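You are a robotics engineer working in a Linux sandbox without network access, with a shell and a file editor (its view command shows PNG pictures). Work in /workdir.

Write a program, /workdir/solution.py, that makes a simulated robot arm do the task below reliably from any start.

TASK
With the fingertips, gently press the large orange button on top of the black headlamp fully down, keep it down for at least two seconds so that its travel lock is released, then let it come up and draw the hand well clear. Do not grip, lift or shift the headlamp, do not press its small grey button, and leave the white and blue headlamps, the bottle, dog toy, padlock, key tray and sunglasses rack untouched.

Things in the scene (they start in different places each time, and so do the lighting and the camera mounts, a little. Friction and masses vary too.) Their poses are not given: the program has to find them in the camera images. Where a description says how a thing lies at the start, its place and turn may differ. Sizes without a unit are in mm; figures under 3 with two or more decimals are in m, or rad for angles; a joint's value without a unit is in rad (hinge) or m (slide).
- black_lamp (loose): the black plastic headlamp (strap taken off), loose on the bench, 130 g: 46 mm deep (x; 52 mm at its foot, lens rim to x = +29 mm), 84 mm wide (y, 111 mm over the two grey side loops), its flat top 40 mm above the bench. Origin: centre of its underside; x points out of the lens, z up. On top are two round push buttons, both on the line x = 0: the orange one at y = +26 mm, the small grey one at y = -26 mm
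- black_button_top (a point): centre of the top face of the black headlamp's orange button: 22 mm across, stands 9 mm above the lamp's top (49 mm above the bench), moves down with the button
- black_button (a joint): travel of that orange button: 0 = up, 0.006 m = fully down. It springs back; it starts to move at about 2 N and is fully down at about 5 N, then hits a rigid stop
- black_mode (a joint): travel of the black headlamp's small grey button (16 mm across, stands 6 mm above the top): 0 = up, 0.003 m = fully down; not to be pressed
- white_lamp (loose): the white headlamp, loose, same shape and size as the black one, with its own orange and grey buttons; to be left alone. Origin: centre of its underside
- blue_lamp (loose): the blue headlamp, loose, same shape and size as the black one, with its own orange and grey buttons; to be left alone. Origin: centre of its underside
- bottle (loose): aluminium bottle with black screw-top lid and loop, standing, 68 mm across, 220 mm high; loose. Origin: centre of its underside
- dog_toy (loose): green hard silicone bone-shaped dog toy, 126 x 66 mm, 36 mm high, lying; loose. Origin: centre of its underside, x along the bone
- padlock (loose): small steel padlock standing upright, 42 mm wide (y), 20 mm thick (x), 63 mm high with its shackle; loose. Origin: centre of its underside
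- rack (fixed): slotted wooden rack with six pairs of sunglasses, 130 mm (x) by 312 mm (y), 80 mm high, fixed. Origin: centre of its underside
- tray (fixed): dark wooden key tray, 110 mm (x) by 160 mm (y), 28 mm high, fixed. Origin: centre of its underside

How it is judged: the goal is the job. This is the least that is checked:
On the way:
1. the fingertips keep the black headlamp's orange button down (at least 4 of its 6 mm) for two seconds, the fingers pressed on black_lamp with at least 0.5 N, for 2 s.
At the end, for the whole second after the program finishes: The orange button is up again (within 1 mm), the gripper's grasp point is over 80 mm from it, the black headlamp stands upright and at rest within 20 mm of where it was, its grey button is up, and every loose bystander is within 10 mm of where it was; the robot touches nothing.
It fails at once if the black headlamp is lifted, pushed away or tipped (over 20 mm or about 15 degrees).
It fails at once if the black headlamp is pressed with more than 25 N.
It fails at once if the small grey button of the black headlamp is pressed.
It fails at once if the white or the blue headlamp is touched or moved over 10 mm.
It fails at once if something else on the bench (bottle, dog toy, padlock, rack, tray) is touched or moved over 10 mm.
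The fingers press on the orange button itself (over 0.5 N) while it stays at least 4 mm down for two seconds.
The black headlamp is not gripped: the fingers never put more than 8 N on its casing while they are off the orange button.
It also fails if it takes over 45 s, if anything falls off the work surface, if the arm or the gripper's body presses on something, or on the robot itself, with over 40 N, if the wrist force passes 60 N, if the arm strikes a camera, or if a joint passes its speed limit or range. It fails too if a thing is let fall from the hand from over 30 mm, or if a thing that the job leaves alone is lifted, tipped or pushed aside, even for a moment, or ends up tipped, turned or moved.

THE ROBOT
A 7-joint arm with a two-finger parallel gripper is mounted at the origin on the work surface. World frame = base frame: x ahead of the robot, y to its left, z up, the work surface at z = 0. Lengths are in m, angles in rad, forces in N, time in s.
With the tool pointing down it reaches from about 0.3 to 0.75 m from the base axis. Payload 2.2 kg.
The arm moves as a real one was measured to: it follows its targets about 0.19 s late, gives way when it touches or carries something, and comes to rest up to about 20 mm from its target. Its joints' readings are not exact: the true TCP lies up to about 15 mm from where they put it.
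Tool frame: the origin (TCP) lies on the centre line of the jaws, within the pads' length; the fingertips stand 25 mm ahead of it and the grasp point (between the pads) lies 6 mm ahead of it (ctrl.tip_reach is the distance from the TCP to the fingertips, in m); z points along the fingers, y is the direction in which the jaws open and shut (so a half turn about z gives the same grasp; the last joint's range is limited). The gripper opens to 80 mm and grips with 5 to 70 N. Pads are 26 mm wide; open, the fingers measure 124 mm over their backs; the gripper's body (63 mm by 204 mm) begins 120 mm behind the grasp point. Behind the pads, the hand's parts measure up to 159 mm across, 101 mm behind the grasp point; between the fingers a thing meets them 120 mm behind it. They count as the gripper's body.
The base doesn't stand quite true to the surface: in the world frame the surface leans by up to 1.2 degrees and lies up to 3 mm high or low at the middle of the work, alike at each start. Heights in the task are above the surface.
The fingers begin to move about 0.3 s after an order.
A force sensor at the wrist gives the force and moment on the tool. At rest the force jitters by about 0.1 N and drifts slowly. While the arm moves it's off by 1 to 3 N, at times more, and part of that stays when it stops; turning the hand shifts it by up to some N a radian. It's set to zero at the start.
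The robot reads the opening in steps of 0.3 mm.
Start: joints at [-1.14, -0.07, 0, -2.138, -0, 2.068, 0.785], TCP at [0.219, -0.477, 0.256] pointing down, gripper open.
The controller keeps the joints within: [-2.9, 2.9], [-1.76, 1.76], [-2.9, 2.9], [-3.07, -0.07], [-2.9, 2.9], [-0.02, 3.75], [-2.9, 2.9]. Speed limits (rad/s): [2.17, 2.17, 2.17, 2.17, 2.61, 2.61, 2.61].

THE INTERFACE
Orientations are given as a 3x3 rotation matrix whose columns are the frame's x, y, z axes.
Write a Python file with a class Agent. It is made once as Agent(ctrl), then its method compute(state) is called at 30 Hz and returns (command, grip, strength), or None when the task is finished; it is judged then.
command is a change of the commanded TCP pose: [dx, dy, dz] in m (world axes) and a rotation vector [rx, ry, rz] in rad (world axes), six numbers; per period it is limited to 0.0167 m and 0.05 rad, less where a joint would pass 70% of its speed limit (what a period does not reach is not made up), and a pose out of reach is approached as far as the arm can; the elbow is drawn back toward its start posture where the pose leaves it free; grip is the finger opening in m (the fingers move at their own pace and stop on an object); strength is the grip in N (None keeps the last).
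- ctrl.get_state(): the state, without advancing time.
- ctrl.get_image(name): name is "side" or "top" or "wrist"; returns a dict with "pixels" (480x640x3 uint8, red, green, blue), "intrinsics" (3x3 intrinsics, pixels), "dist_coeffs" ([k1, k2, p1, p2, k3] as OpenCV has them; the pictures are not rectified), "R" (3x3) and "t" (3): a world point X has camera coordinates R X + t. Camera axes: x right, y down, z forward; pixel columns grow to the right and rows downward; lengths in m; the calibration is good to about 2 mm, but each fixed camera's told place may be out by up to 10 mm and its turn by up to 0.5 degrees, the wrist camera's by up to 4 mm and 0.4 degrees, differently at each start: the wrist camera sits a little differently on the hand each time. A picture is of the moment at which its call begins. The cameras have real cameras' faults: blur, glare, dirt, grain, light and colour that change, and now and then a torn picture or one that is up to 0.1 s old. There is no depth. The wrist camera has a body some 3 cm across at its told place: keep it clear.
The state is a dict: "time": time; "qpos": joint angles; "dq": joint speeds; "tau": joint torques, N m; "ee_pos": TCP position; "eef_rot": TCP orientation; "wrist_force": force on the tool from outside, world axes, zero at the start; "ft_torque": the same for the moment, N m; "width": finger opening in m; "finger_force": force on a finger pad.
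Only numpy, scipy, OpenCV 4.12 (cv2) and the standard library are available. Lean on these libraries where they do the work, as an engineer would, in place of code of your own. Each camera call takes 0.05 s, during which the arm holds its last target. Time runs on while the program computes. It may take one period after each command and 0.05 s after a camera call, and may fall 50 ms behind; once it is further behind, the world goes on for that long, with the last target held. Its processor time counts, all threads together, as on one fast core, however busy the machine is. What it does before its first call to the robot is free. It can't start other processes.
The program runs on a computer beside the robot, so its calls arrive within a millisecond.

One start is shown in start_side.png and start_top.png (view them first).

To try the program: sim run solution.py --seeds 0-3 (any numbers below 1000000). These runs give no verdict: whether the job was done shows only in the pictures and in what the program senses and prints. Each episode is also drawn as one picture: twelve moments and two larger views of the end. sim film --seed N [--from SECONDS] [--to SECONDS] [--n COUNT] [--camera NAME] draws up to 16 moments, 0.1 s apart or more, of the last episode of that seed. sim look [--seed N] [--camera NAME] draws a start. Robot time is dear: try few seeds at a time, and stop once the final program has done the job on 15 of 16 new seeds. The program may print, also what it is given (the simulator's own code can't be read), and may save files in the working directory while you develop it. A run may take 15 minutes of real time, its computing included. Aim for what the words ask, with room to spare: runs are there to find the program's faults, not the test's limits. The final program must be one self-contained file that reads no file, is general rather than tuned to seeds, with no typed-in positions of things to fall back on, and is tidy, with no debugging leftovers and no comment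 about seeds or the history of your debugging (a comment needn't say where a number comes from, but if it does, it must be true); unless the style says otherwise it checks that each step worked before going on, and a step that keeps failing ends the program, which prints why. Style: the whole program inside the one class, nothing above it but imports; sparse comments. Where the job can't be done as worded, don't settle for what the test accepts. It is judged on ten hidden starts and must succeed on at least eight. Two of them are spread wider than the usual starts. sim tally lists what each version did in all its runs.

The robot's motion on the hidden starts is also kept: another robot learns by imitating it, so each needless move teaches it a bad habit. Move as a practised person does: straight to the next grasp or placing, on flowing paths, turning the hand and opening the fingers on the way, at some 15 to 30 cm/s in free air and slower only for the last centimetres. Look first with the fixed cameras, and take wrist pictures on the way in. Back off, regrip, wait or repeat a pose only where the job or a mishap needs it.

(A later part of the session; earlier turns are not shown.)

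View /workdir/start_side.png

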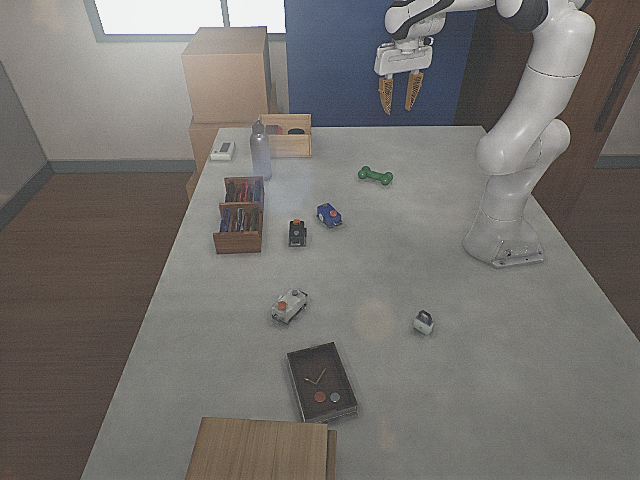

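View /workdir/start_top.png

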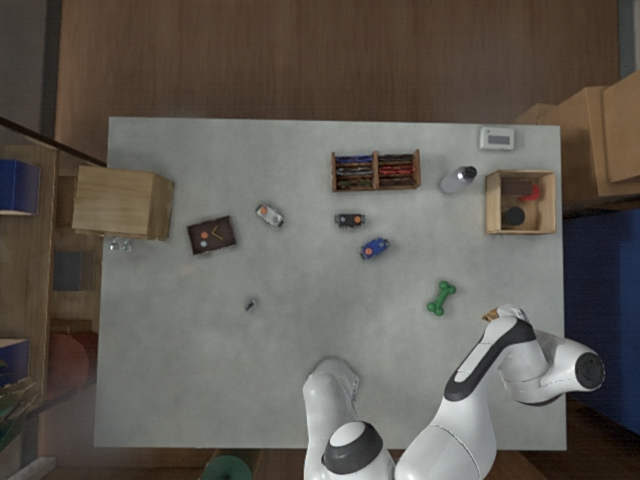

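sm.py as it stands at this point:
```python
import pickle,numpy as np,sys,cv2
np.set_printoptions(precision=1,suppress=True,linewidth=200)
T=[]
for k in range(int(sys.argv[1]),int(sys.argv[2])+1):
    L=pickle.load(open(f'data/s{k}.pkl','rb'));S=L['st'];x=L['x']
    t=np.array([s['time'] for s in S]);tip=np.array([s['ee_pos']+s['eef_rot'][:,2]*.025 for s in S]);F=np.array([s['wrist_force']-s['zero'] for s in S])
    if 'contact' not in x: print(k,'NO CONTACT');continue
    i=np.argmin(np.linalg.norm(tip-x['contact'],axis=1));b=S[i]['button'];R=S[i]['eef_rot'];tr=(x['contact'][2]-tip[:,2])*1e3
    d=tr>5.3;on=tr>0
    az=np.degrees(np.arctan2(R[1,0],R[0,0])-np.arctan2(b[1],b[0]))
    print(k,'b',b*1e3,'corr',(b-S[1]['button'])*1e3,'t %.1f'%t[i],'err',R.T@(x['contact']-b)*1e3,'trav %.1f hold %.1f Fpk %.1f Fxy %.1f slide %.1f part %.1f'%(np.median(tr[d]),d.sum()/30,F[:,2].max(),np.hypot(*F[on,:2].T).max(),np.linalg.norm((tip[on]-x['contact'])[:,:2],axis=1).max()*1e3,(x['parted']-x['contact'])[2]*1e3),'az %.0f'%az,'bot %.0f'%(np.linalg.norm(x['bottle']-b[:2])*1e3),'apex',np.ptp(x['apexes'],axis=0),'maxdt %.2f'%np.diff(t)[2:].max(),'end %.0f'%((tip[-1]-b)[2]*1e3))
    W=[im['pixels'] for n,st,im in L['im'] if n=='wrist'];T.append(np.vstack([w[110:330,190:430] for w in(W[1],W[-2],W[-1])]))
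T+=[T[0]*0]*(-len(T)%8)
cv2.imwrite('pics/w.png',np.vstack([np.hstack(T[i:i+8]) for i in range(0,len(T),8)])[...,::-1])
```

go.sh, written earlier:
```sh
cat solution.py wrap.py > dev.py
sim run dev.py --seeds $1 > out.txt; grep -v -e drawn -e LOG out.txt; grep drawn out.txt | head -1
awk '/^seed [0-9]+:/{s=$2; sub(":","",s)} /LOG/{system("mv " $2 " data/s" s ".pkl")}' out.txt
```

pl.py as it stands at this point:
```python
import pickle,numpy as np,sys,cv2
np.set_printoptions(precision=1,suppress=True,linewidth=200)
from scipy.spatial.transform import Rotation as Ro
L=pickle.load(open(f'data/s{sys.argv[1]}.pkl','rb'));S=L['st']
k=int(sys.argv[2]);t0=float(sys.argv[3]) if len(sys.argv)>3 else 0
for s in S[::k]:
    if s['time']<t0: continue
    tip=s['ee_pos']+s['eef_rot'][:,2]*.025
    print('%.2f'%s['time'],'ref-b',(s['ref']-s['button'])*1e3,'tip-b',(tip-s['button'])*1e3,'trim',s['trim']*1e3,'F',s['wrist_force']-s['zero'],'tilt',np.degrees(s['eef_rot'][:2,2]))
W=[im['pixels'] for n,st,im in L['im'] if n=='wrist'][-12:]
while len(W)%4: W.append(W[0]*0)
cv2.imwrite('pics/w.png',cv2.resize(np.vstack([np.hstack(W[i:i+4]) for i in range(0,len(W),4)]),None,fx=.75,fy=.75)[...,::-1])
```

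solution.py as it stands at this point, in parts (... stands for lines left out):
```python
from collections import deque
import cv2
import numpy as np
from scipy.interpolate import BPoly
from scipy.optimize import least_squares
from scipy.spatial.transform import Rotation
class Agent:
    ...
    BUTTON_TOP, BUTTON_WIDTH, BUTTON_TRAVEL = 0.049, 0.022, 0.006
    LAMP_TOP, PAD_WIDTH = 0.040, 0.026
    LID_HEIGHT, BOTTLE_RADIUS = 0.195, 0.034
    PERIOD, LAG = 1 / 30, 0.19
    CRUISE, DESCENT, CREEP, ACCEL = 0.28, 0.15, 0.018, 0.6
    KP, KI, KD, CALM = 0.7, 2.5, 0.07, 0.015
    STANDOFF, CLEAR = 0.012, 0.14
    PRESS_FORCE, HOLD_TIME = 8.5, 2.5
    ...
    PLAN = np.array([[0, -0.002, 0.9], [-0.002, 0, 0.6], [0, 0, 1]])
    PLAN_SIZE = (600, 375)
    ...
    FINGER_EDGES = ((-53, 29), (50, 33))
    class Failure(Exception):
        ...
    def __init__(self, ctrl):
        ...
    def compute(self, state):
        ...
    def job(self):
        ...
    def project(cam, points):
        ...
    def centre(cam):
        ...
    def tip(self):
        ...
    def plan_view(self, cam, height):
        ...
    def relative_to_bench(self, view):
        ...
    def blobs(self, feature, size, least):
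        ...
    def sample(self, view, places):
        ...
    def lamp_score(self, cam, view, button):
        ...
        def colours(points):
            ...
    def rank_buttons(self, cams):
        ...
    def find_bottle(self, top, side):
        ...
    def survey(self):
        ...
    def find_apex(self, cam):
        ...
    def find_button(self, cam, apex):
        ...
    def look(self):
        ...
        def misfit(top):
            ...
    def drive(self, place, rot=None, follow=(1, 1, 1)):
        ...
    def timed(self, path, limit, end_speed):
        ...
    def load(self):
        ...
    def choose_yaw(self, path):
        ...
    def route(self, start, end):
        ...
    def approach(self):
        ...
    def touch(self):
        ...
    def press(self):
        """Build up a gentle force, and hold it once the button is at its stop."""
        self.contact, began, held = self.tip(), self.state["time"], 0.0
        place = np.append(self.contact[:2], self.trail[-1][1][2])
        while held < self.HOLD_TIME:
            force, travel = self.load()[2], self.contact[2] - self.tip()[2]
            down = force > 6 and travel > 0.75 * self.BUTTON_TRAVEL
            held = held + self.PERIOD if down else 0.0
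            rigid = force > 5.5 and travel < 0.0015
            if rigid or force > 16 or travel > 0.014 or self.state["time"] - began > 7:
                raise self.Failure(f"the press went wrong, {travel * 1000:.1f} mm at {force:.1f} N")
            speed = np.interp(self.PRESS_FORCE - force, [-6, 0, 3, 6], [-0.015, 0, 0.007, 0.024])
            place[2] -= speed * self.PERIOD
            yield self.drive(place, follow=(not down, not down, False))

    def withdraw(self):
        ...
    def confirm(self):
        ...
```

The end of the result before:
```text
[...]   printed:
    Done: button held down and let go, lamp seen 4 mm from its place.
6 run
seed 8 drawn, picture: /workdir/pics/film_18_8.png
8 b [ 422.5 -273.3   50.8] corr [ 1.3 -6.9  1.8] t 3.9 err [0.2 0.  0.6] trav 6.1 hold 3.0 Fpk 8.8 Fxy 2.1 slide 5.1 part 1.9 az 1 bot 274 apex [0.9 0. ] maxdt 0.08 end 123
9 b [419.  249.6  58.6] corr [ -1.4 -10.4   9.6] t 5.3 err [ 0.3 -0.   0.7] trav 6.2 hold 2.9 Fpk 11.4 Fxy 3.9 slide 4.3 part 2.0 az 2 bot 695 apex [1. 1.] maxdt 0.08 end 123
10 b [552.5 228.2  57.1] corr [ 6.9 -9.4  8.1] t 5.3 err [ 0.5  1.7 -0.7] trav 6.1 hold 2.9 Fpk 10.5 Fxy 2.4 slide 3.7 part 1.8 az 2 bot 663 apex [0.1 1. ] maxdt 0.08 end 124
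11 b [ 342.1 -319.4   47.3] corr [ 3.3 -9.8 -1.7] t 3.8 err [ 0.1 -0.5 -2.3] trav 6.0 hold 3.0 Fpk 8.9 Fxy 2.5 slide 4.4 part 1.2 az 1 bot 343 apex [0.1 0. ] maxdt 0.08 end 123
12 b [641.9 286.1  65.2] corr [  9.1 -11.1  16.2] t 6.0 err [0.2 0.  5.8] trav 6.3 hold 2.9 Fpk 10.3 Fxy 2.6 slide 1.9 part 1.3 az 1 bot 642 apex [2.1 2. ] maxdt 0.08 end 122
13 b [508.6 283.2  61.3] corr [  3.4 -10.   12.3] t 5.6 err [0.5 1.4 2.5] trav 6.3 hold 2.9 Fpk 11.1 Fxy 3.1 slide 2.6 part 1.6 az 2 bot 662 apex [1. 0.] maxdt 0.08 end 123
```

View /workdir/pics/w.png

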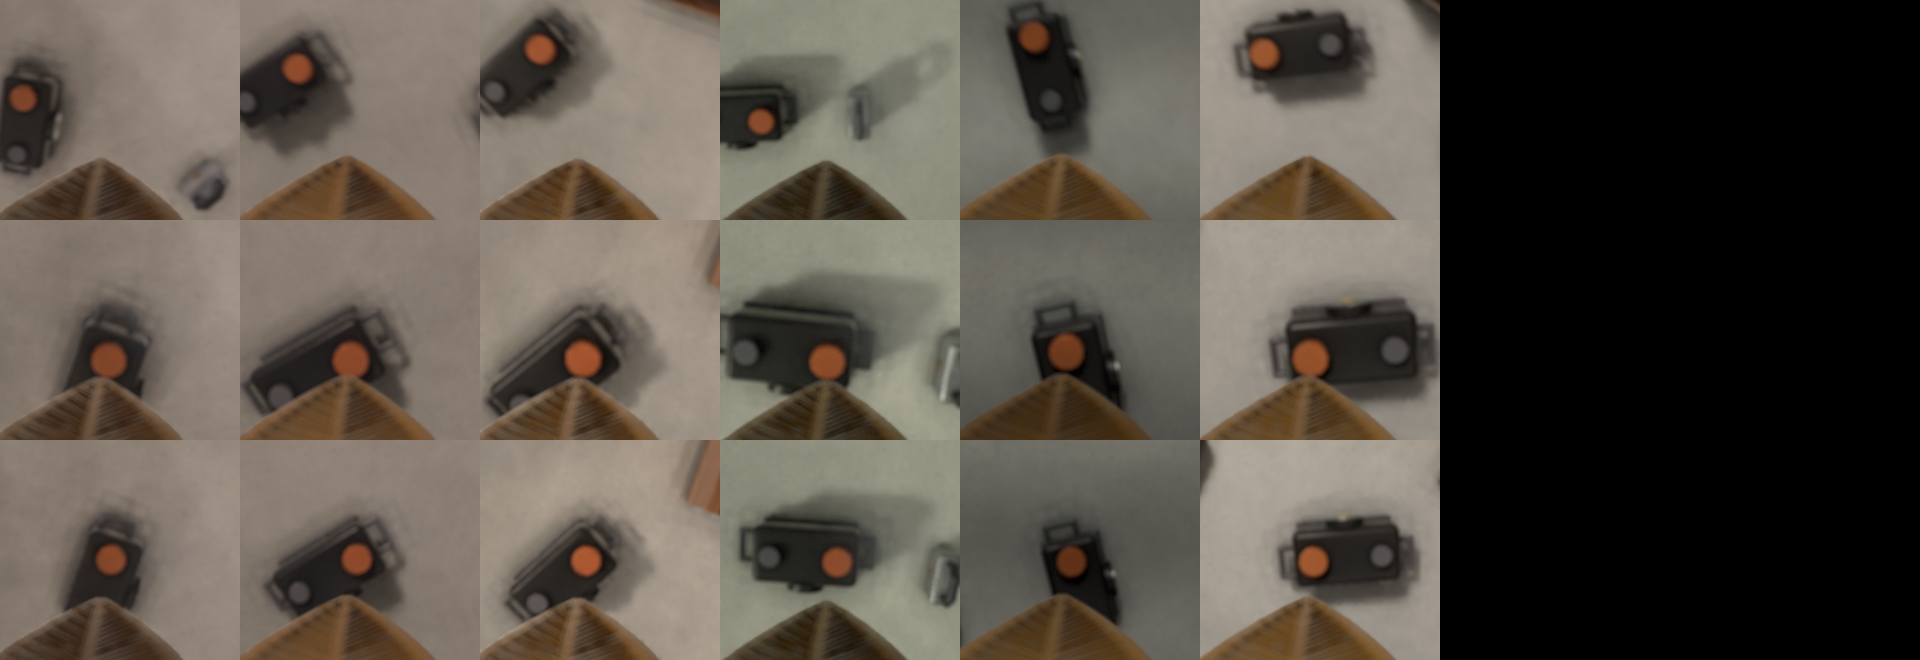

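```bash
cd /workdir; python3 pl.py 8 3 3.7; python3 pl.py 9 3 5.1
```

```text
3.70 ref-b [-0. -0.  0.] tip-b [0.1 0.  3.2] trim [ 0.4 -1.4 -2.8] F [ 0.2 -0.1  0. ] tilt [0.2 1. ]
3.80 ref-b [-0.  -0.  -1.8] tip-b [0.1 0.1 1.4] trim [ 0.3 -1.4 -2.7] F [0.3 0.1 0. ] tilt [0.1 1. ]
3.90 ref-b [-0.  -0.  -3.6] tip-b [ 0.1 -0.1 -0.2] trim [ 0.3 -1.4 -2.7] F [-0.1  0.4  1.7] tilt [0.1 1. ]
4.00 ref-b [ 0.2 -0.1 -6. ] tip-b [ 0.2 -0.1 -0.9] trim [ 0.3 -1.4 -2.7] F [-0.6  0.5  2.2] tilt [0.1 0.9]
4.10 ref-b [ 0.2 -0.1 -8.4] tip-b [ 0.2 -0.1 -1.4] trim [ 0.2 -1.4 -2.7] F [-0.6  0.8  2.4] tilt [0.1 0.9]
4.20 ref-b [  0.2  -0.1 -10.7] tip-b [ 0.2 -0.  -2.5] trim [ 0.2 -1.4 -2.7] F [-1.   0.7  3. ] tilt [0.2 0.8]
4.30 ref-b [  0.2  -0.1 -12.7] tip-b [ 0.2 -0.  -4.1] trim [ 0.2 -1.4 -2.7] F [-0.8  1.   3.8] tilt [0.2 0.8]
4.40 ref-b [  0.2  -0.1 -14.3] tip-b [ 0.3  0.  -5.6] trim [ 0.2 -1.5 -2.7] F [-0.8  1.   4.4] tilt [0.2 0.8]
4.50 ref-b [  0.2  -0.1 -15.1] tip-b [ 0.5 -0.3 -6.7] trim [ 0.1 -1.5 -2.7] F [-1.2  1.2  7.8] tilt [0.2 0.7]
4.60 ref-b [  0.2  -0.1 -15.4] tip-b [ 1.  -0.7 -6.5] trim [ 0.1 -1.5 -2.7] F [-1.2  1.1  6.9] tilt [0.3 0.7]
4.70 ref-b [  0.2  -0.1 -15.8] tip-b [ 1.1 -0.8 -6.6] trim [ 0.1 -1.5 -2.7] F [-1.3  1.4  6.8] tilt [0.3 0.6]
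4.80 ref-b [  0.2  -0.1 -16.2] tip-b [ 1.2 -0.9 -6.6] trim [ 0.1 -1.5 -2.7] F [-1.2  1.3  6.9] tilt [0.3 0.6]
4.90 ref-b [  0.2  -0.1 -16.5] tip-b [ 1.3 -1.  -6.6] trim [ 0.1 -1.5 -2.7] F [-1.1  1.5  7.2] tilt [0.3 0.5]
5.00 ref-b [  0.2  -0.1 -16.8] tip-b [ 1.3 -1.1 -6.6] trim [ 0.1 -1.5 -2.7] F [-1.2  1.5  7.4] tilt [0.3 0.5]
5.10 ref-b [  0.2  -0.1 -17. ] tip-b [ 1.4 -1.1 -6.6] trim [ 0.1 -1.5 -2.7] F [-1.2  1.3  7.7] tilt [0.3 0.5]
5.20 ref-b [  0.2  -0.1 -17.2] tip-b [ 1.4 -1.2 -6.6] trim [ 0.1 -1.5 -2.7] F [-1.   1.5  7.8] tilt [0.3 0.4]
5.30 ref-b [  0.2  -0.1 -17.4] tip-b [ 1.5 -1.3 -6.6] trim [ 0.1 -1.5 -2.7] F [-1.1  1.4  7.8] tilt [0.3 0.4]
5.40 ref-b [  0.2  -0.1 -17.6] tip-b [ 1.5 -1.3 -6.7] trim [ 0.1 -1.5 -2.7] F [-1.2  1.4  7.9] tilt [0.3 0.4]
5.50 ref-b [  0.2  -0.1 -17.7] tip-b [ 1.5 -1.4 -6.7] trim [ 0.1 -1.5 -2.7] F [-1.   1.4  7.8] tilt [0.3 0.3]
5.60 ref-b [  0.2  -0.1 -17.8] tip-b [ 1.6 -1.4 -6.7] trim [ 0.1 -1.5 -2.7] F [-1.1  1.6  8. ] tilt [0.3 0.3]
5.70 ref-b [  0.2  -0.1 -17.9] tip-b [ 1.6 -1.5 -6.7] trim [ 0.1 -1.5 -2.7] F [-1.2  1.7  8. ] tilt [0.3 0.3]
5.80 ref-b [  0.2  -0.1 -18.1] tip-b [ 1.6 -1.5 -6.7] trim [ 0.1 -1.5 -2.7] F [-1.   1.9  7.9] tilt [0.3 0.3]
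5.90 ref-b [  0.2  -0.1 -18.1] tip-b [ 1.6 -1.6 -6.7] trim [ 0.1 -1.5 -2.7] F [-1.   1.9  8.3] tilt [0.3 0.3]
6.00 ref-b [  0.2  -0.1 -18.2] tip-b [ 1.7 -1.6 -6.7] trim [ 0.1 -1.5 -2.7] F [-1.   1.6  8.3] tilt [0.3 0.2]
6.10 ref-b [  0.2  -0.1 -18.3] tip-b [ 1.7 -1.7 -6.7] trim [ 0.1 -1.5 -2.7] F [-1.2  1.6  8.3] tilt [0.3 0.2]
6.20 ref-b [  0.2  -0.1 -18.3] tip-b [ 1.7 -1.7 -6.7] trim [ 0.1 -1.5 -2.7] F [-0.9  1.7  8.3] tilt [0.3 0.2]
6.30 ref-b [  0.2  -0.1 -18.3] tip-b [ 1.7 -1.7 -6.7] trim [ 0.1 -1.5 -2.7] F [-0.9  1.6  8.4] tilt [0.3 0.2]
6.40 ref-b [  0.2  -0.1 -18.4] tip-b [ 1.8 -1.7 -6.7] trim [ 0.1 -1.5 -2.7] F [-0.9  1.6  8.2] tilt [0.3 0.2]
6.50 ref-b [  0.2  -0.1 -18.4] tip-b [ 1.8 -1.8 -6.7] trim [ 0.1 -1.5 -2.7] F [-0.8  1.6  8.4] tilt [0.3 0.1]
6.60 ref-b [  0.2  -0.1 -18.5] tip-b [ 1.8 -1.8 -6.7] trim [ 0.1 -1.5 -2.7] F [-1.1  1.5  8.5] tilt [0.3 0.1]
6.70 ref-b [  0.2  -0.1 -18.5] tip-b [ 1.8 -1.8 -6.7] trim [ 0.1 -1.5 -2.7] F [-0.8  1.6  8.1] tilt [0.3 0.1]
6.80 ref-b [  0.2  -0.1 -18.6] tip-b [ 1.8 -1.9 -6.7] trim [ 0.1 -1.5 -2.7] F [-0.9  1.6  8.4] tilt [0.3 0.1]
6.90 ref-b [  0.2  -0.1 -18.6] tip-b [ 1.8 -1.9 -6.7] trim [ 0.1 -1.5 -2.7] F [-0.9  1.5  8.5] tilt [0.3 0.1]
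7.00 ref-b [  0.2  -0.1 -18. ] tip-b [ 1.8 -1.9 -6.7] trim [-0.  -1.3 -2.7] F [-0.9  1.7  8.5] tilt [0.3 0.1]
7.10 ref-b [  0.2  -0.1 -12.6] tip-b [ 1.8 -1.9 -6.7] trim [-0.4 -0.9 -2.7] F [-0.9  1.8  8.4] tilt [0.3 0.1]
7.20 ref-b [ 0.2 -0.1 -6.6] tip-b [ 1.9 -1.9 -6.7] trim [-0.9 -0.4 -2.7] F [-0.9  1.4  8.7] tilt [0.3 0. ]
7.30 ref-b [ 0.2 -0.1 -0.6] tip-b [ 1.9 -1.9 -6.6] trim [-1.3  0.  -2.7] F [-0.9  1.6  6.6] tilt [0.3 0. ]
7.40 ref-b [ 0.2 -0.1  5.4] tip-b [ 2.1 -2.2 -6.1] trim [-1.8  0.5 -2.7] F [-1.   1.   4.4] tilt [ 0.3 -0. ]
7.50 ref-b [ 0.2 -0.1 11.4] tip-b [ 2.8 -2.8 -4.4] trim [-2.3  1.1 -2.7] F [-0.9  1.2  4.2] tilt [ 0.5 -0.1]
7.60 ref-b [ 0.2 -0.1 17.4] tip-b [ 3.7 -3.8 -1.2] trim [-3.2  2.  -2.7] F [-0.5  0.5  2.4] tilt [ 0.7 -0.3]
7.70 ref-b [ 0.2 -0.1 25.4] tip-b [ 3.4 -3.6  2.4] trim [-4.   2.9 -2.7] F [-0.1 -0.  -0.2] tilt [ 0.7 -0.4]
7.80 ref-b [ 0.2 -0.1 39.4] tip-b [ 2.4 -3.   6.3] trim [-4.7  3.6 -2.7] F [ 0.1  0.2 -0.2] tilt [ 0.7 -0.4]
7.90 ref-b [ 0.2 -0.1 59.4] tip-b [ 1.5 -2.3 12.4] trim [-5.1  4.3 -2.7] F [ 0.1 -0.2 -1.3] tilt [ 0.6 -0.4]
8.00 ref-b [ 0.2 -0.1 84. ] tip-b [-0.1 -1.4 22.7] trim [-5.2  4.7 -2.7] F [-0.2  0.2 -1. ] tilt [ 0.4 -0.4]
8.10 ref-b [  0.2  -0.1 107.6] tip-b [-1.1 -1.  39.6] trim [-4.9  4.9 -2.7] F [-0.8  0.7 -1. ] tilt [ 0.2 -0.4]
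8.20 ref-b [  0.2  -0.1 125.2] tip-b [-0.5 -1.5 63.1] trim [-4.6  5.2 -2.7] F [-0.3 -1.  -0.1] tilt [ 0.2 -0.5]
8.30 ref-b [  0.2  -0.1 136.3] tip-b [ 0.4 -2.  88.9] trim [-4.6  5.6 -2.7] F [ 1.1 -0.2  0.6] tilt [ 0.3 -0.7]
8.40 ref-b [  0.2  -0.1 140.2] tip-b [ -0.1  -1.6 111.4] trim [-4.6  6.1 -2.7] F [ 0.5 -0.2  0.7] tilt [ 0.5 -0.9]
5.15 ref-b [ 0.  -0.  -1.8] tip-b [0.1 0.1 1.4] trim [ 2.1  0.4 -3.2] F [-0.2 -0.2  0.1] tilt [-0.8  0.6]
5.25 ref-b [ 0.  -0.  -3.6] tip-b [ 0.1  0.1 -0.3] trim [ 2.1  0.3 -3.1] F [-0.3 -0.2  1.6] tilt [-0.8  0.6]
5.35 ref-b [ 0.2  0.2 -6. ] tip-b [ 0.2  0.2 -1.2] trim [ 2.   0.3 -3.1] F [-0.8 -0.1  2.1] tilt [-0.8  0.6]
5.45 ref-b [ 0.2  0.2 -8.4] tip-b [ 0.2  0.2 -1.7] trim [ 2.   0.3 -3.1] F [-0.8 -0.1  2.6] tilt [-0.8  0.6]
5.55 ref-b [  0.2   0.2 -10.5] tip-b [ 0.2  0.3 -2.8] trim [ 2.   0.2 -3.1] F [-0.7 -0.3  3.2] tilt [-0.7  0.6]
5.65 ref-b [  0.2   0.2 -12.4] tip-b [ 0.2  0.3 -4.3] trim [ 2.   0.2 -3.1] F [-1.4 -0.4  3.8] tilt [-0.7  0.6]
5.75 ref-b [  0.2   0.2 -13.9] tip-b [ 0.1  0.4 -5.8] trim [ 2.   0.1 -3.1] F [-1.4 -0.4  4.6] tilt [-0.7  0.5]
5.85 ref-b [  0.2   0.2 -14.8] tip-b [ 0.2  0.4 -6.9] trim [ 2.   0.1 -3.1] F [-2.4 -0.4  7.8] tilt [-0.6  0.5]
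5.95 ref-b [  0.2   0.2 -14.8] tip-b [ 0.3  0.5 -7. ] trim [ 2.   0.1 -3.1] F [-2.7 -0.9  9.2] tilt [-0.6  0.5]
6.05 ref-b [  0.2   0.2 -14.6] tip-b [ 0.3  0.5 -7.1] trim [ 2.   0.1 -3.1] F [-3.1 -0.7  9.8] tilt [-0.6  0.5]
6.15 ref-b [  0.2   0.2 -14.1] tip-b [ 0.3  0.5 -7.2] trim [ 2.   0.1 -3.1] F [-3.4 -0.9 11. ] tilt [-0.5  0.4]
6.25 ref-b [  0.2   0.2 -13.4] tip-b [ 0.4  0.5 -7.2] trim [ 2.   0.1 -3.1] F [-3.6 -0.8 11.3] tilt [-0.5  0.4]
6.35 ref-b [  0.2   0.2 -12.7] tip-b [ 0.3  0.5 -7.2] trim [ 2.   0.1 -3.1] F [-3.6 -1.1 11. ] tilt [-0.5  0.3]
6.45 ref-b [  0.2   0.2 -12.1] tip-b [ 0.4  0.5 -7.1] trim [ 2.   0.1 -3.1] F [-3.6 -0.9 10.6] tilt [-0.5  0.3]
6.55 ref-b [  0.2   0.2 -11.7] tip-b [ 0.4  0.5 -7.1] trim [ 2.   0.1 -3.1] F [-3.6 -0.9 10.5] tilt [-0.4  0.3]
6.65 ref-b [  0.2   0.2 -11.3] tip-b [ 0.5  0.5 -7. ] trim [ 2.   0.1 -3.1] F [-3.4 -0.3  9.7] tilt [-0.4  0.2]
6.75 ref-b [  0.2   0.2 -11. ] tip-b [ 0.5  0.5 -7. ] trim [ 2.   0.1 -3.1] F [-3.2 -0.4  9.3] tilt [-0.4  0.2]
6.85 ref-b [  0.2   0.2 -10.8] tip-b [ 0.5  0.5 -7. ] trim [ 2.   0.1 -3.1] F [-3.1 -0.4  9.4] tilt [-0.4  0.2]
6.95 ref-b [  0.2   0.2 -10.6] tip-b [ 0.5  0.5 -7. ] trim [ 2.   0.1 -3.1] F [-3.2 -0.4  9.3] tilt [-0.3  0.1]
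7.05 ref-b [  0.2   0.2 -10.4] tip-b [ 0.5  0.5 -6.9] trim [ 2.   0.1 -3.1] F [-3.2 -0.2  9.3] tilt [-0.3  0.1]
7.15 ref-b [  0.2   0.2 -10.2] tip-b [ 0.6  0.5 -6.9] trim [ 2.   0.1 -3.1] F [-3.3 -0.4  8.9] tilt [-0.3  0.1]
7.25 ref-b [  0.2   0.2 -10.1] tip-b [ 0.6  0.5 -6.9] trim [ 2.   0.1 -3.1] F [-3.3 -0.3  8.8] tilt [-0.3  0.1]
7.35 ref-b [  0.2   0.2 -10. ] tip-b [ 0.6  0.5 -6.9] trim [ 2.   0.1 -3.1] F [-3.5  0.2  8.9] tilt [-0.3  0. ]
7.45 ref-b [  0.2   0.2 -10. ] tip-b [ 0.7  0.5 -6.9] trim [ 2.   0.1 -3.1] F [-2.8  0.3  8.5] tilt [-0.2  0. ]
7.55 ref-b [  0.2   0.2 -10. ] tip-b [ 0.7  0.5 -6.9] trim [ 2.   0.1 -3.1] F [-2.9  0.4  8.4] tilt [-0.2 -0. ]
7.65 ref-b [  0.2   0.2 -10. ] tip-b [ 0.7  0.5 -6.9] trim [ 2.   0.1 -3.1] F [-2.9  0.2  8.6] tilt [-0.2 -0. ]
7.75 ref-b [  0.2   0.2 -10. ] tip-b [ 0.7  0.5 -6.9] trim [ 2.   0.1 -3.1] F [-2.9  0.4  8.6] tilt [-0.2 -0.1]
7.85 ref-b [ 0.2  0.2 -9.9] tip-b [ 0.7  0.4 -6.9] trim [ 2.   0.1 -3.1] F [-2.8  0.6  8.5] tilt [-0.2 -0.1]
7.95 ref-b [ 0.2  0.2 -9.9] tip-b [ 0.7  0.4 -6.9] trim [ 2.   0.1 -3.1] F [-2.7  0.3  8.5] tilt [-0.2 -0.1]
8.05 ref-b [  0.2   0.2 -10. ] tip-b [ 0.8  0.4 -6.8] trim [ 2.   0.1 -3.1] F [-2.6  0.4  8.3] tilt [-0.1 -0.1]
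8.15 ref-b [  0.2   0.2 -10. ] tip-b [ 0.7  0.4 -6.9] trim [ 2.   0.1 -3.1] F [-2.9  0.6  8.5] tilt [-0.1 -0.2]
8.25 ref-b [  0.2   0.2 -10. ] tip-b [ 0.8  0.4 -6.9] trim [ 2.   0.1 -3.1] F [-3.   0.5  8.6] tilt [-0.1 -0.2]
8.35 ref-b [ 0.2  0.2 -9.3] tip-b [ 0.8  0.4 -6.9] trim [ 2.   0.1 -3.1] F [-3.2  0.4  8.5] tilt [-0.1 -0.2]
8.45 ref-b [ 0.2  0.2 -4. ] tip-b [ 0.8  0.4 -6.8] trim [ 1.8  0.  -3.1] F [-2.8  0.7  8.3] tilt [-0.1 -0.2]
8.55 ref-b [0.2 0.2 2. ] tip-b [ 1.   0.4 -6.6] trim [ 1.6 -0.  -3.1] F [-1.9  0.5  5.4] tilt [-0.1 -0.2]
8.65 ref-b [0.2 0.2 8. ] tip-b [ 1.6  0.2 -5.8] trim [ 1.3 -0.  -3.1] F [-2.   0.6  4.1] tilt [ 0.  -0.2]
8.75 ref-b [ 0.2  0.2 14. ] tip-b [ 3.1  0.3 -3.5] trim [ 0.7 -0.1 -3.1] F [-1.6 -0.2  3.3] tilt [ 0.3 -0.1]
8.85 ref-b [ 0.2  0.2 20. ] tip-b [4.9 0.7 0.1] trim [-0.3 -0.2 -3.1] F [-0.2 -0.1  0.5] tilt [0.6 0.1]
8.95 ref-b [ 0.2  0.2 30. ] tip-b [5.5 0.8 3.6] trim [-1.6 -0.3 -3.1] F [-0.2  0.1 -0.7] tilt [0.8 0.2]
9.05 ref-b [ 0.2  0.2 46. ] tip-b [4.7 0.6 7.9] trim [-2.8 -0.5 -3.1] F [ 0.1 -0.3 -1.3] tilt [0.7 0.1]
9.15 ref-b [ 0.2  0.2 68. ] tip-b [ 3.3  0.1 15.2] trim [-3.7 -0.5 -3.1] F [-0.1  0.2 -1. ] tilt [0.7 0. ]
9.25 ref-b [ 0.2  0.2 93. ] tip-b [ 1.8 -0.7 27.7] trim [-4.2 -0.3 -3.1] F [-0.6 -0.6 -1.5] tilt [ 0.5 -0.1]
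9.35 ref-b [  0.2   0.2 114.7] tip-b [ 1.9 -0.8 47.2] trim [-4.6 -0.1 -3.1] F [-0.2 -0.  -1.6] tilt [ 0.5 -0.2]
9.45 ref-b [  0.2   0.2 130. ] tip-b [ 2.8 -0.1 72.1] trim [-5.2  0.  -3.1] F [-0.5 -0.2 -1.1] tilt [ 0.6 -0.3]
9.55 ref-b [  0.2   0.2 138.7] tip-b [ 2.8  0.3 97.2] trim [-5.9  0.  -3.1] F [0.5 0.  0.2] tilt [ 0.9 -0.2]
9.65 ref-b [  0.2   0.2 140. ] tip-b [  1.5  -0.1 117.4] trim [-6.4  0.  -3.1] F [-0.3  0.1  0.8] tilt [ 1.2 -0.1]
```

```bash
cd /workdir; python3 - <<'E'
s=open('solution.py').read()
a='''            yield self.drive(place, follow=(not down, not down, False))
'''
assert a in s
s=s.replace(a,'''            # Give way to any sideways force, which would drag the lamp.
            self.trim[:2] += 0.004 * self.load()[:2] * self.PERIOD
            yield self.drive(place, follow=(True, True, False))
''')
open('solution.py','w').write(s)
s=open('pl.py').read()
s=s.replace("    print('%.2f'","    b=s['button'];a=np.arctan2(b[1],b[0]);Q=Ro.from_euler('z',-a).as_matrix()\n    print('%.2f'").replace("(s['ref']-s['button'])","Q@(s['ref']-s['button'])").replace("(tip-s['button'])","Q@(tip-s['button'])").replace("s['trim']*1e3","Q@s['trim']*1e3").replace("s['wrist_force']-s['zero']","Q@(s['wrist_force']-s['zero'])")
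open('pl.py','w').write(s)
E
bash go.sh 8-10; python3 sm.py 8 10; python3 pl.py 8 4 3.7; python3 pl.py 9 4 5.1
```

```text
seed 8: ran (9.72 s)
  peaks (forces smoothed over 0.04 s; joint_speed as a share of its limit): {'wrist_N': 11.11, 'joint_speed': 0.25}
  printed:
    Done: button held down and let go, lamp seen 0 mm from its place.
seed 9: ran (11.1 s)
  peaks (forces smoothed over 0.04 s; joint_speed as a share of its limit): {'wrist_N': 11.54, 'joint_speed': 0.26}
  printed:
    Done: button held down and let go, lamp seen 1 mm from its place.
seed 10: ran (11.13 s)
  peaks (forces smoothed over 0.04 s; joint_speed as a share of its limit): {'wrist_N': 10.83, 'joint_speed': 0.25}
  printed:
    Done: button held down and let go, lamp seen 2 mm from its place.
3 run
seed 8 drawn, picture: /workdir/pics/film_21_8.png
8 b [ 422.5 -273.3   50.8] corr [ 1.3 -6.9  1.8] t 3.9 err [0.2 0.  0.6] trav 6.2 hold 2.9 Fpk 11.0 Fxy 2.6 slide 0.6 part 2.0 az 1 bot 274 apex [0.9 0. ] maxdt 0.08 end 122
9 b [419.  249.6  58.6] corr [ -1.4 -10.4   9.6] t 5.3 err [ 0.3 -0.   0.7] trav 6.2 hold 2.9 Fpk 11.1 Fxy 3.1 slide 0.6 part 1.9 az 2 bot 695 apex [1. 1.] maxdt 0.08 end 122
10 b [552.5 228.2  57.1] corr [ 6.9 -9.4  8.1] t 5.3 err [ 0.5  1.7 -0.7] trav 6.1 hold 2.9 Fpk 10.6 Fxy 2.7 slide 0.7 part 1.9 az 2 bot 663 apex [0.1 1. ] maxdt 0.08 end 124
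3.70 ref-b [ 0. -0.  0.] tip-b [0.1 0.1 3.2] trim [ 1.1 -1.  -2.8] F [0.2 0.  0. ] tilt [0.2 1. ]
3.83 ref-b [ 0.  -0.  -2.4] tip-b [0.1 0.1 0.8] trim [ 1.1 -1.  -2.7] F [0.3 0.2 0.1] tilt [0.1 1. ]
3.97 ref-b [ 0.2 -0.  -5.2] tip-b [ 0.2  0.1 -0.8] trim [ 0.9 -1.  -2.7] F [-0.7  0.2  2. ] tilt [0.1 0.9]
4.10 ref-b [ 0.2 -0.  -8.4] tip-b [ 0.2  0.  -1.4] trim [ 0.4 -0.9 -2.7] F [-0.9  0.3  2.4] tilt [0.1 0.9]
4.23 ref-b [  0.2  -0.  -11.4] tip-b [ 0.2  0.1 -3. ] trim [-0.2 -0.9 -2.7] F [-1.1  0.1  3.1] tilt [0.2 0.8]
4.37 ref-b [  0.2  -0.  -13.8] tip-b [ 0.1  0.2 -5. ] trim [-0.6 -0.7 -2.7] F [-1.1  0.4  4. ] tilt [0.2 0.8]
4.50 ref-b [  0.2  -0.  -15.3] tip-b [ 0.2  0.2 -6.7] trim [-1.2 -0.6 -2.7] F [-1.5  0.3  7.7] tilt [0.3 0.7]
4.63 ref-b [  0.2  -0.  -15.5] tip-b [ 0.5  0.2 -6.7] trim [-2.2 -0.6 -2.7] F [-1.6  0.5  7.6] tilt [0.3 0.6]
4.77 ref-b [  0.2  -0.  -15.6] tip-b [ 0.6  0.2 -6.8] trim [-3.4 -0.4 -2.7] F [-2.2  0.5  9. ] tilt [0.3 0.6]
4.90 ref-b [  0.2  -0.  -15.2] tip-b [ 0.6  0.2 -6.8] trim [-4.7 -0.2 -2.7] F [-2.2  0.5  9.9] tilt [0.3 0.5]
5.03 ref-b [  0.2  -0.  -14.6] tip-b [ 0.6  0.2 -6.9] trim [-6.1 -0.1 -2.7] F [-2.6  0.4 10.9] tilt [0.3 0.5]
5.17 ref-b [  0.2  -0.  -13.8] tip-b [ 0.5  0.2 -6.9] trim [-7.3  0.1 -2.7] F [-2.   0.3 10.2] tilt [0.3 0.4]
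5.30 ref-b [  0.2  -0.  -13.3] tip-b [ 0.5  0.2 -6.8] trim [-8.3  0.2 -2.7] F [-1.1  0.3  9.6] tilt [0.4 0.4]
5.43 ref-b [  0.2  -0.  -13. ] tip-b [ 0.5  0.2 -6.8] trim [-9.   0.2 -2.7] F [-1.1  0.2  9.2] tilt [0.4 0.3]
5.57 ref-b [  0.2  -0.  -12.9] tip-b [ 0.4  0.3 -6.8] trim [-9.4  0.3 -2.7] F [-0.6  0.7  9. ] tilt [0.5 0.2]
5.70 ref-b [  0.2  -0.  -12.8] tip-b [ 0.4  0.3 -6.8] trim [-9.7  0.5 -2.7] F [-0.4  0.5  8.6] tilt [0.5 0.2]
5.83 ref-b [  0.2  -0.  -12.8] tip-b [ 0.4  0.3 -6.7] trim [-9.9  0.7 -2.7] F [-0.1  0.6  8.4] tilt [0.6 0.1]
5.97 ref-b [  0.2  -0.  -12.8] tip-b [ 0.3  0.3 -6.8] trim [-10.1   0.8  -2.7] F [-0.1  0.3  8.5] tilt [0.6 0.1]
6.10 ref-b [  0.2  -0.  -12.8] tip-b [ 0.3  0.3 -6.7] trim [-10.2   0.9  -2.7] F [-0.2  0.3  8.5] tilt [0.6 0. ]
6.23 ref-b [  0.2  -0.  -12.8] tip-b [ 0.3  0.3 -6.7] trim [-10.3   1.   -2.7] F [-0.1  0.5  8.4] tilt [0.6 0. ]
6.37 ref-b [  0.2  -0.  -12.8] tip-b [ 0.3  0.4 -6.7] trim [-10.3   1.1  -2.7] F [0.1 0.3 8.3] tilt [ 0.6 -0. ]
6.50 ref-b [  0.2  -0.  -12.8] tip-b [ 0.3  0.3 -6.7] trim [-10.3   1.2  -2.7] F [0.1 0.4 8.5] tilt [ 0.6 -0. ]
6.63 ref-b [  0.2  -0.  -12.8] tip-b [ 0.3  0.4 -6.7] trim [-10.3   1.2  -2.7] F [0.2 0.1 8.4] tilt [ 0.6 -0.1]
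6.77 ref-b [  0.2  -0.  -12.8] tip-b [ 0.3  0.3 -6.7] trim [-10.3   1.2  -2.7] F [0.2 0.4 8.4] tilt [ 0.5 -0.1]
6.90 ref-b [  0.2  -0.  -12.9] tip-b [ 0.3  0.3 -6.7] trim [-10.3   1.3  -2.7] F [0.1 0.3 8.7] tilt [ 0.5 -0.1]
7.03 ref-b [  0.2  -0.  -10.9] tip-b [ 0.3  0.4 -6.7] trim [-10.3   1.3  -2.7] F [0.  0.5 8.5] tilt [ 0.5 -0.1]
7.17 ref-b [ 0.2 -0.  -2.9] tip-b [ 0.4  0.4 -6.6] trim [-10.4   1.2  -2.7] F [-0.1  0.5  7.1] tilt [ 0.5 -0.1]
7.30 ref-b [ 0.2 -0.   5.1] tip-b [ 0.5  0.3 -5.9] trim [-10.4   1.1  -2.7] F [0.1 0.7 4.1] tilt [ 0.6 -0.2]
7.43 ref-b [ 0.2 -0.  13.1] tip-b [ 0.6  0.3 -3.3] trim [-10.6   1.   -2.7] F [-1.   0.4  3. ] tilt [ 0.8 -0.3]
7.57 ref-b [ 0.2 -0.  21.8] tip-b [0.5 0.1 1.4] trim [-10.7   0.9  -2.7] F [-0.1  0.3  0.1] tilt [ 0.8 -0.4]
7.70 ref-b [ 0.2 -0.  39.1] tip-b [-0.6 -0.8  6.3] trim [-10.6   1.   -2.7] F [-0.1 -0.1 -0.5] tilt [ 0.7 -0.4]
7.83 ref-b [ 0.2 -0.  67.1] tip-b [-2.3 -1.2 14.7] trim [-10.    1.4  -2.7] F [-0.3 -0.2 -0.6] tilt [ 0.5 -0.4]
7.97 ref-b [  0.2  -0.  100.1] tip-b [-3.  -0.9 32.8] trim [-8.9  1.7 -2.7] F [-0.5 -0.  -1.1] tilt [ 0.3 -0.4]
8.10 ref-b [  0.2  -0.  125.1] tip-b [-0.7 -1.3 62.9] trim [-8.3  2.1 -2.7] F [-0.6  0.2 -0.2] tilt [ 0.2 -0.5]
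8.23 ref-b [  0.2  -0.  138.5] tip-b [ 0.3 -1.5 96.7] trim [-8.3  2.6 -2.7] F [-0.3 -0.6  1.1] tilt [ 0.3 -0.8]
8.37 ref-b [ -0.2  -0.1 140.2] tip-b [ -1.3  -1.2 122.4] trim [-8.1  2.9 -2.7] F [-0.4  0.2  0.6] tilt [ 0.6 -1. ]
5.12 ref-b [-0.  -0.  -1.2] tip-b [0.1 0.1 2. ] trim [ 2.  -0.7 -3.2] F [-0.1  0.2  0.1] tilt [-0.8  0.6]
5.25 ref-b [-0.  -0.  -3.6] tip-b [ 0.2  0.1 -0.3] trim [ 2.  -0.8 -3.1] F [-0.3 -0.   1.6] tilt [-0.8  0.6]
5.38 ref-b [ 0.3  0.  -6.8] tip-b [ 0.2  0.1 -1.3] trim [ 1.5 -0.7 -3.1] F [-0.8  0.   2.3] tilt [-0.8  0.6]
5.52 ref-b [ 0.3  0.  -9.9] tip-b [ 0.3  0.2 -2.3] trim [ 1.1 -0.6 -3.1] F [-1.   0.3  3.2] tilt [-0.7  0.6]
5.65 ref-b [  0.3   0.  -12.4] tip-b [ 0.3  0.2 -4.2] trim [ 0.6 -0.5 -3.1] F [-1.2  0.3  3.8] tilt [-0.6  0.6]
5.78 ref-b [  0.3   0.  -14.3] tip-b [ 0.3  0.3 -6.1] trim [ 0.1 -0.5 -3.1] F [-0.9  0.1  4.6] tilt [-0.6  0.6]
5.92 ref-b [  0.3   0.  -15.1] tip-b [ 0.4  0.3 -6.9] trim [-0.9 -0.3 -3.1] F [-2.6  0.6  8.2] tilt [-0.5  0.6]
6.05 ref-b [  0.3   0.  -14.9] tip-b [ 0.4  0.3 -7.1] trim [-2.3 -0.1 -3.1] F [-2.5  0.8  9.5] tilt [-0.5  0.5]
6.18 ref-b [  0.3   0.  -14.3] tip-b [ 0.4  0.3 -7.2] trim [-3.8  0.2 -3.1] F [-3.1  0.7 11. ] tilt [-0.4  0.5]
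6.32 ref-b [  0.3   0.  -13.5] tip-b [ 0.4  0.4 -7.1] trim [-5.4  0.4 -3.1] F [-2.6  0.6 10.7] tilt [-0.4  0.4]
6.45 ref-b [  0.3   0.  -12.9] tip-b [ 0.3  0.4 -7.1] trim [-6.7  0.6 -3.1] F [-2.   0.6  9.7] tilt [-0.3  0.4]
6.58 ref-b [  0.3   0.  -12.6] tip-b [ 0.2  0.4 -7. ] trim [-7.6  0.8 -3.1] F [-1.3  0.7  9.1] tilt [-0.2  0.4]
6.72 ref-b [  0.3   0.  -12.5] tip-b [ 0.2  0.4 -7. ] trim [-8.2  1.1 -3.1] F [-1.   0.7  8.6] tilt [-0.1  0.4]
6.85 ref-b [  0.3   0.  -12.4] tip-b [ 0.2  0.5 -7. ] trim [-8.6  1.3 -3.1] F [-0.8  0.5  8.5] tilt [0.  0.4]
6.98 ref-b [  0.3   0.  -12.4] tip-b [ 0.1  0.5 -6.9] trim [-9.   1.4 -3.1] F [-0.6  0.7  8.7] tilt [0.1 0.4]
7.12 ref-b [  0.3   0.  -12.4] tip-b [ 0.1  0.5 -6.9] trim [-9.2  1.6 -3.1] F [-0.6  0.6  8.4] tilt [0.2 0.3]
7.25 ref-b [  0.3   0.  -12.5] tip-b [ 0.1  0.5 -6.9] trim [-9.5  1.7 -3.1] F [-0.6  0.5  8.2] tilt [0.2 0.3]
7.38 ref-b [  0.3   0.  -12.5] tip-b [ 0.1  0.5 -6.9] trim [-9.7  2.  -3.1] F [-0.2  0.4  8.2] tilt [0.3 0.3]
7.52 ref-b [  0.3   0.  -12.6] tip-b [ 0.1  0.5 -6.9] trim [-9.8  2.1 -3.1] F [-0.4  0.5  8.3] tilt [0.3 0.3]
7.65 ref-b [  0.3   0.  -12.6] tip-b [ 0.1  0.6 -6.9] trim [-10.    2.2  -3.1] F [-0.4  0.6  8.4] tilt [0.4 0.3]
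7.78 ref-b [  0.3   0.  -12.6] tip-b [ 0.1  0.6 -6.9] trim [-10.1   2.4  -3.1] F [-0.2  0.7  8.5] tilt [0.4 0.2]
7.92 ref-b [  0.3   0.  -12.7] tip-b [ 0.1  0.6 -6.9] trim [-10.2   2.6  -3.1] F [-0.3  0.8  8.2] tilt [0.4 0.2]
8.05 ref-b [  0.3   0.  -12.7] tip-b [ 0.1  0.6 -6.9] trim [-10.2   2.7  -3.1] F [-0.   0.4  8.3] tilt [0.4 0.2]
8.18 ref-b [  0.3   0.  -12.8] tip-b [ 0.1  0.6 -6.9] trim [-10.2   2.9  -3.1] F [-0.1  0.5  8.5] tilt [0.5 0.2]
8.32 ref-b [  0.3   0.  -12.8] tip-b [ 0.1  0.6 -6.9] trim [-10.3   3.   -3.1] F [-0.4  0.7  8.6] tilt [0.5 0.2]
8.45 ref-b [ 0.3  0.  -8.8] tip-b [ 0.1  0.6 -6.9] trim [-10.3   2.9  -3.1] F [-0.   0.6  8.4] tilt [0.5 0.1]
8.58 ref-b [ 0.3  0.  -0.8] tip-b [ 0.1  0.6 -6.7] trim [-10.2   2.7  -3.1] F [-0.3  0.9  5.8] tilt [0.5 0.1]
8.72 ref-b [0.3 0.  7.2] tip-b [ 0.3  0.6 -5.6] trim [-10.2   2.5  -3.1] F [-0.7  1.   4.3] tilt [0.6 0.2]
8.85 ref-b [ 0.3  0.  15.2] tip-b [ 0.3  0.5 -2.6] trim [-10.2   2.4  -3.1] F [-0.5  0.6  2.5] tilt [0.8 0.3]
8.98 ref-b [ 0.3  0.  25.2] tip-b [-0.1  0.1  2.3] trim [-10.2   2.3  -3.1] F [ 0.3  0.  -0.7] tilt [0.9 0.3]
9.12 ref-b [ 0.3  0.  45.2] tip-b [-1.4 -1.   7.6] trim [-9.8  2.5 -3.1] F [-0.3 -0.2 -0.7] tilt [0.8 0.1]
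9.25 ref-b [ 0.3  0.  75.5] tip-b [-3.3 -0.9 17.8] trim [-8.8  2.8 -3.1] F [-0.7 -0.1 -1.4] tilt [ 0.6 -0. ]
9.38 ref-b [  0.3   0.  107.5] tip-b [-2.4 -0.7 39.2] trim [-7.8  3.1 -3.1] F [-0.2  0.4 -1.3] tilt [ 0.5 -0.2]
9.52 ref-b [  0.3   0.  129.6] tip-b [-0.  -1.  71.2] trim [-7.4  3.4 -3.1] F [-0.4  0.2 -0.7] tilt [ 0.6 -0.3]
9.65 ref-b [  0.3   0.  139.9] tip-b [  0.2  -0.8 103.9] trim [-7.4  3.7 -3.1] F [-0.   0.2  0.5] tilt [ 1.  -0.2]
```

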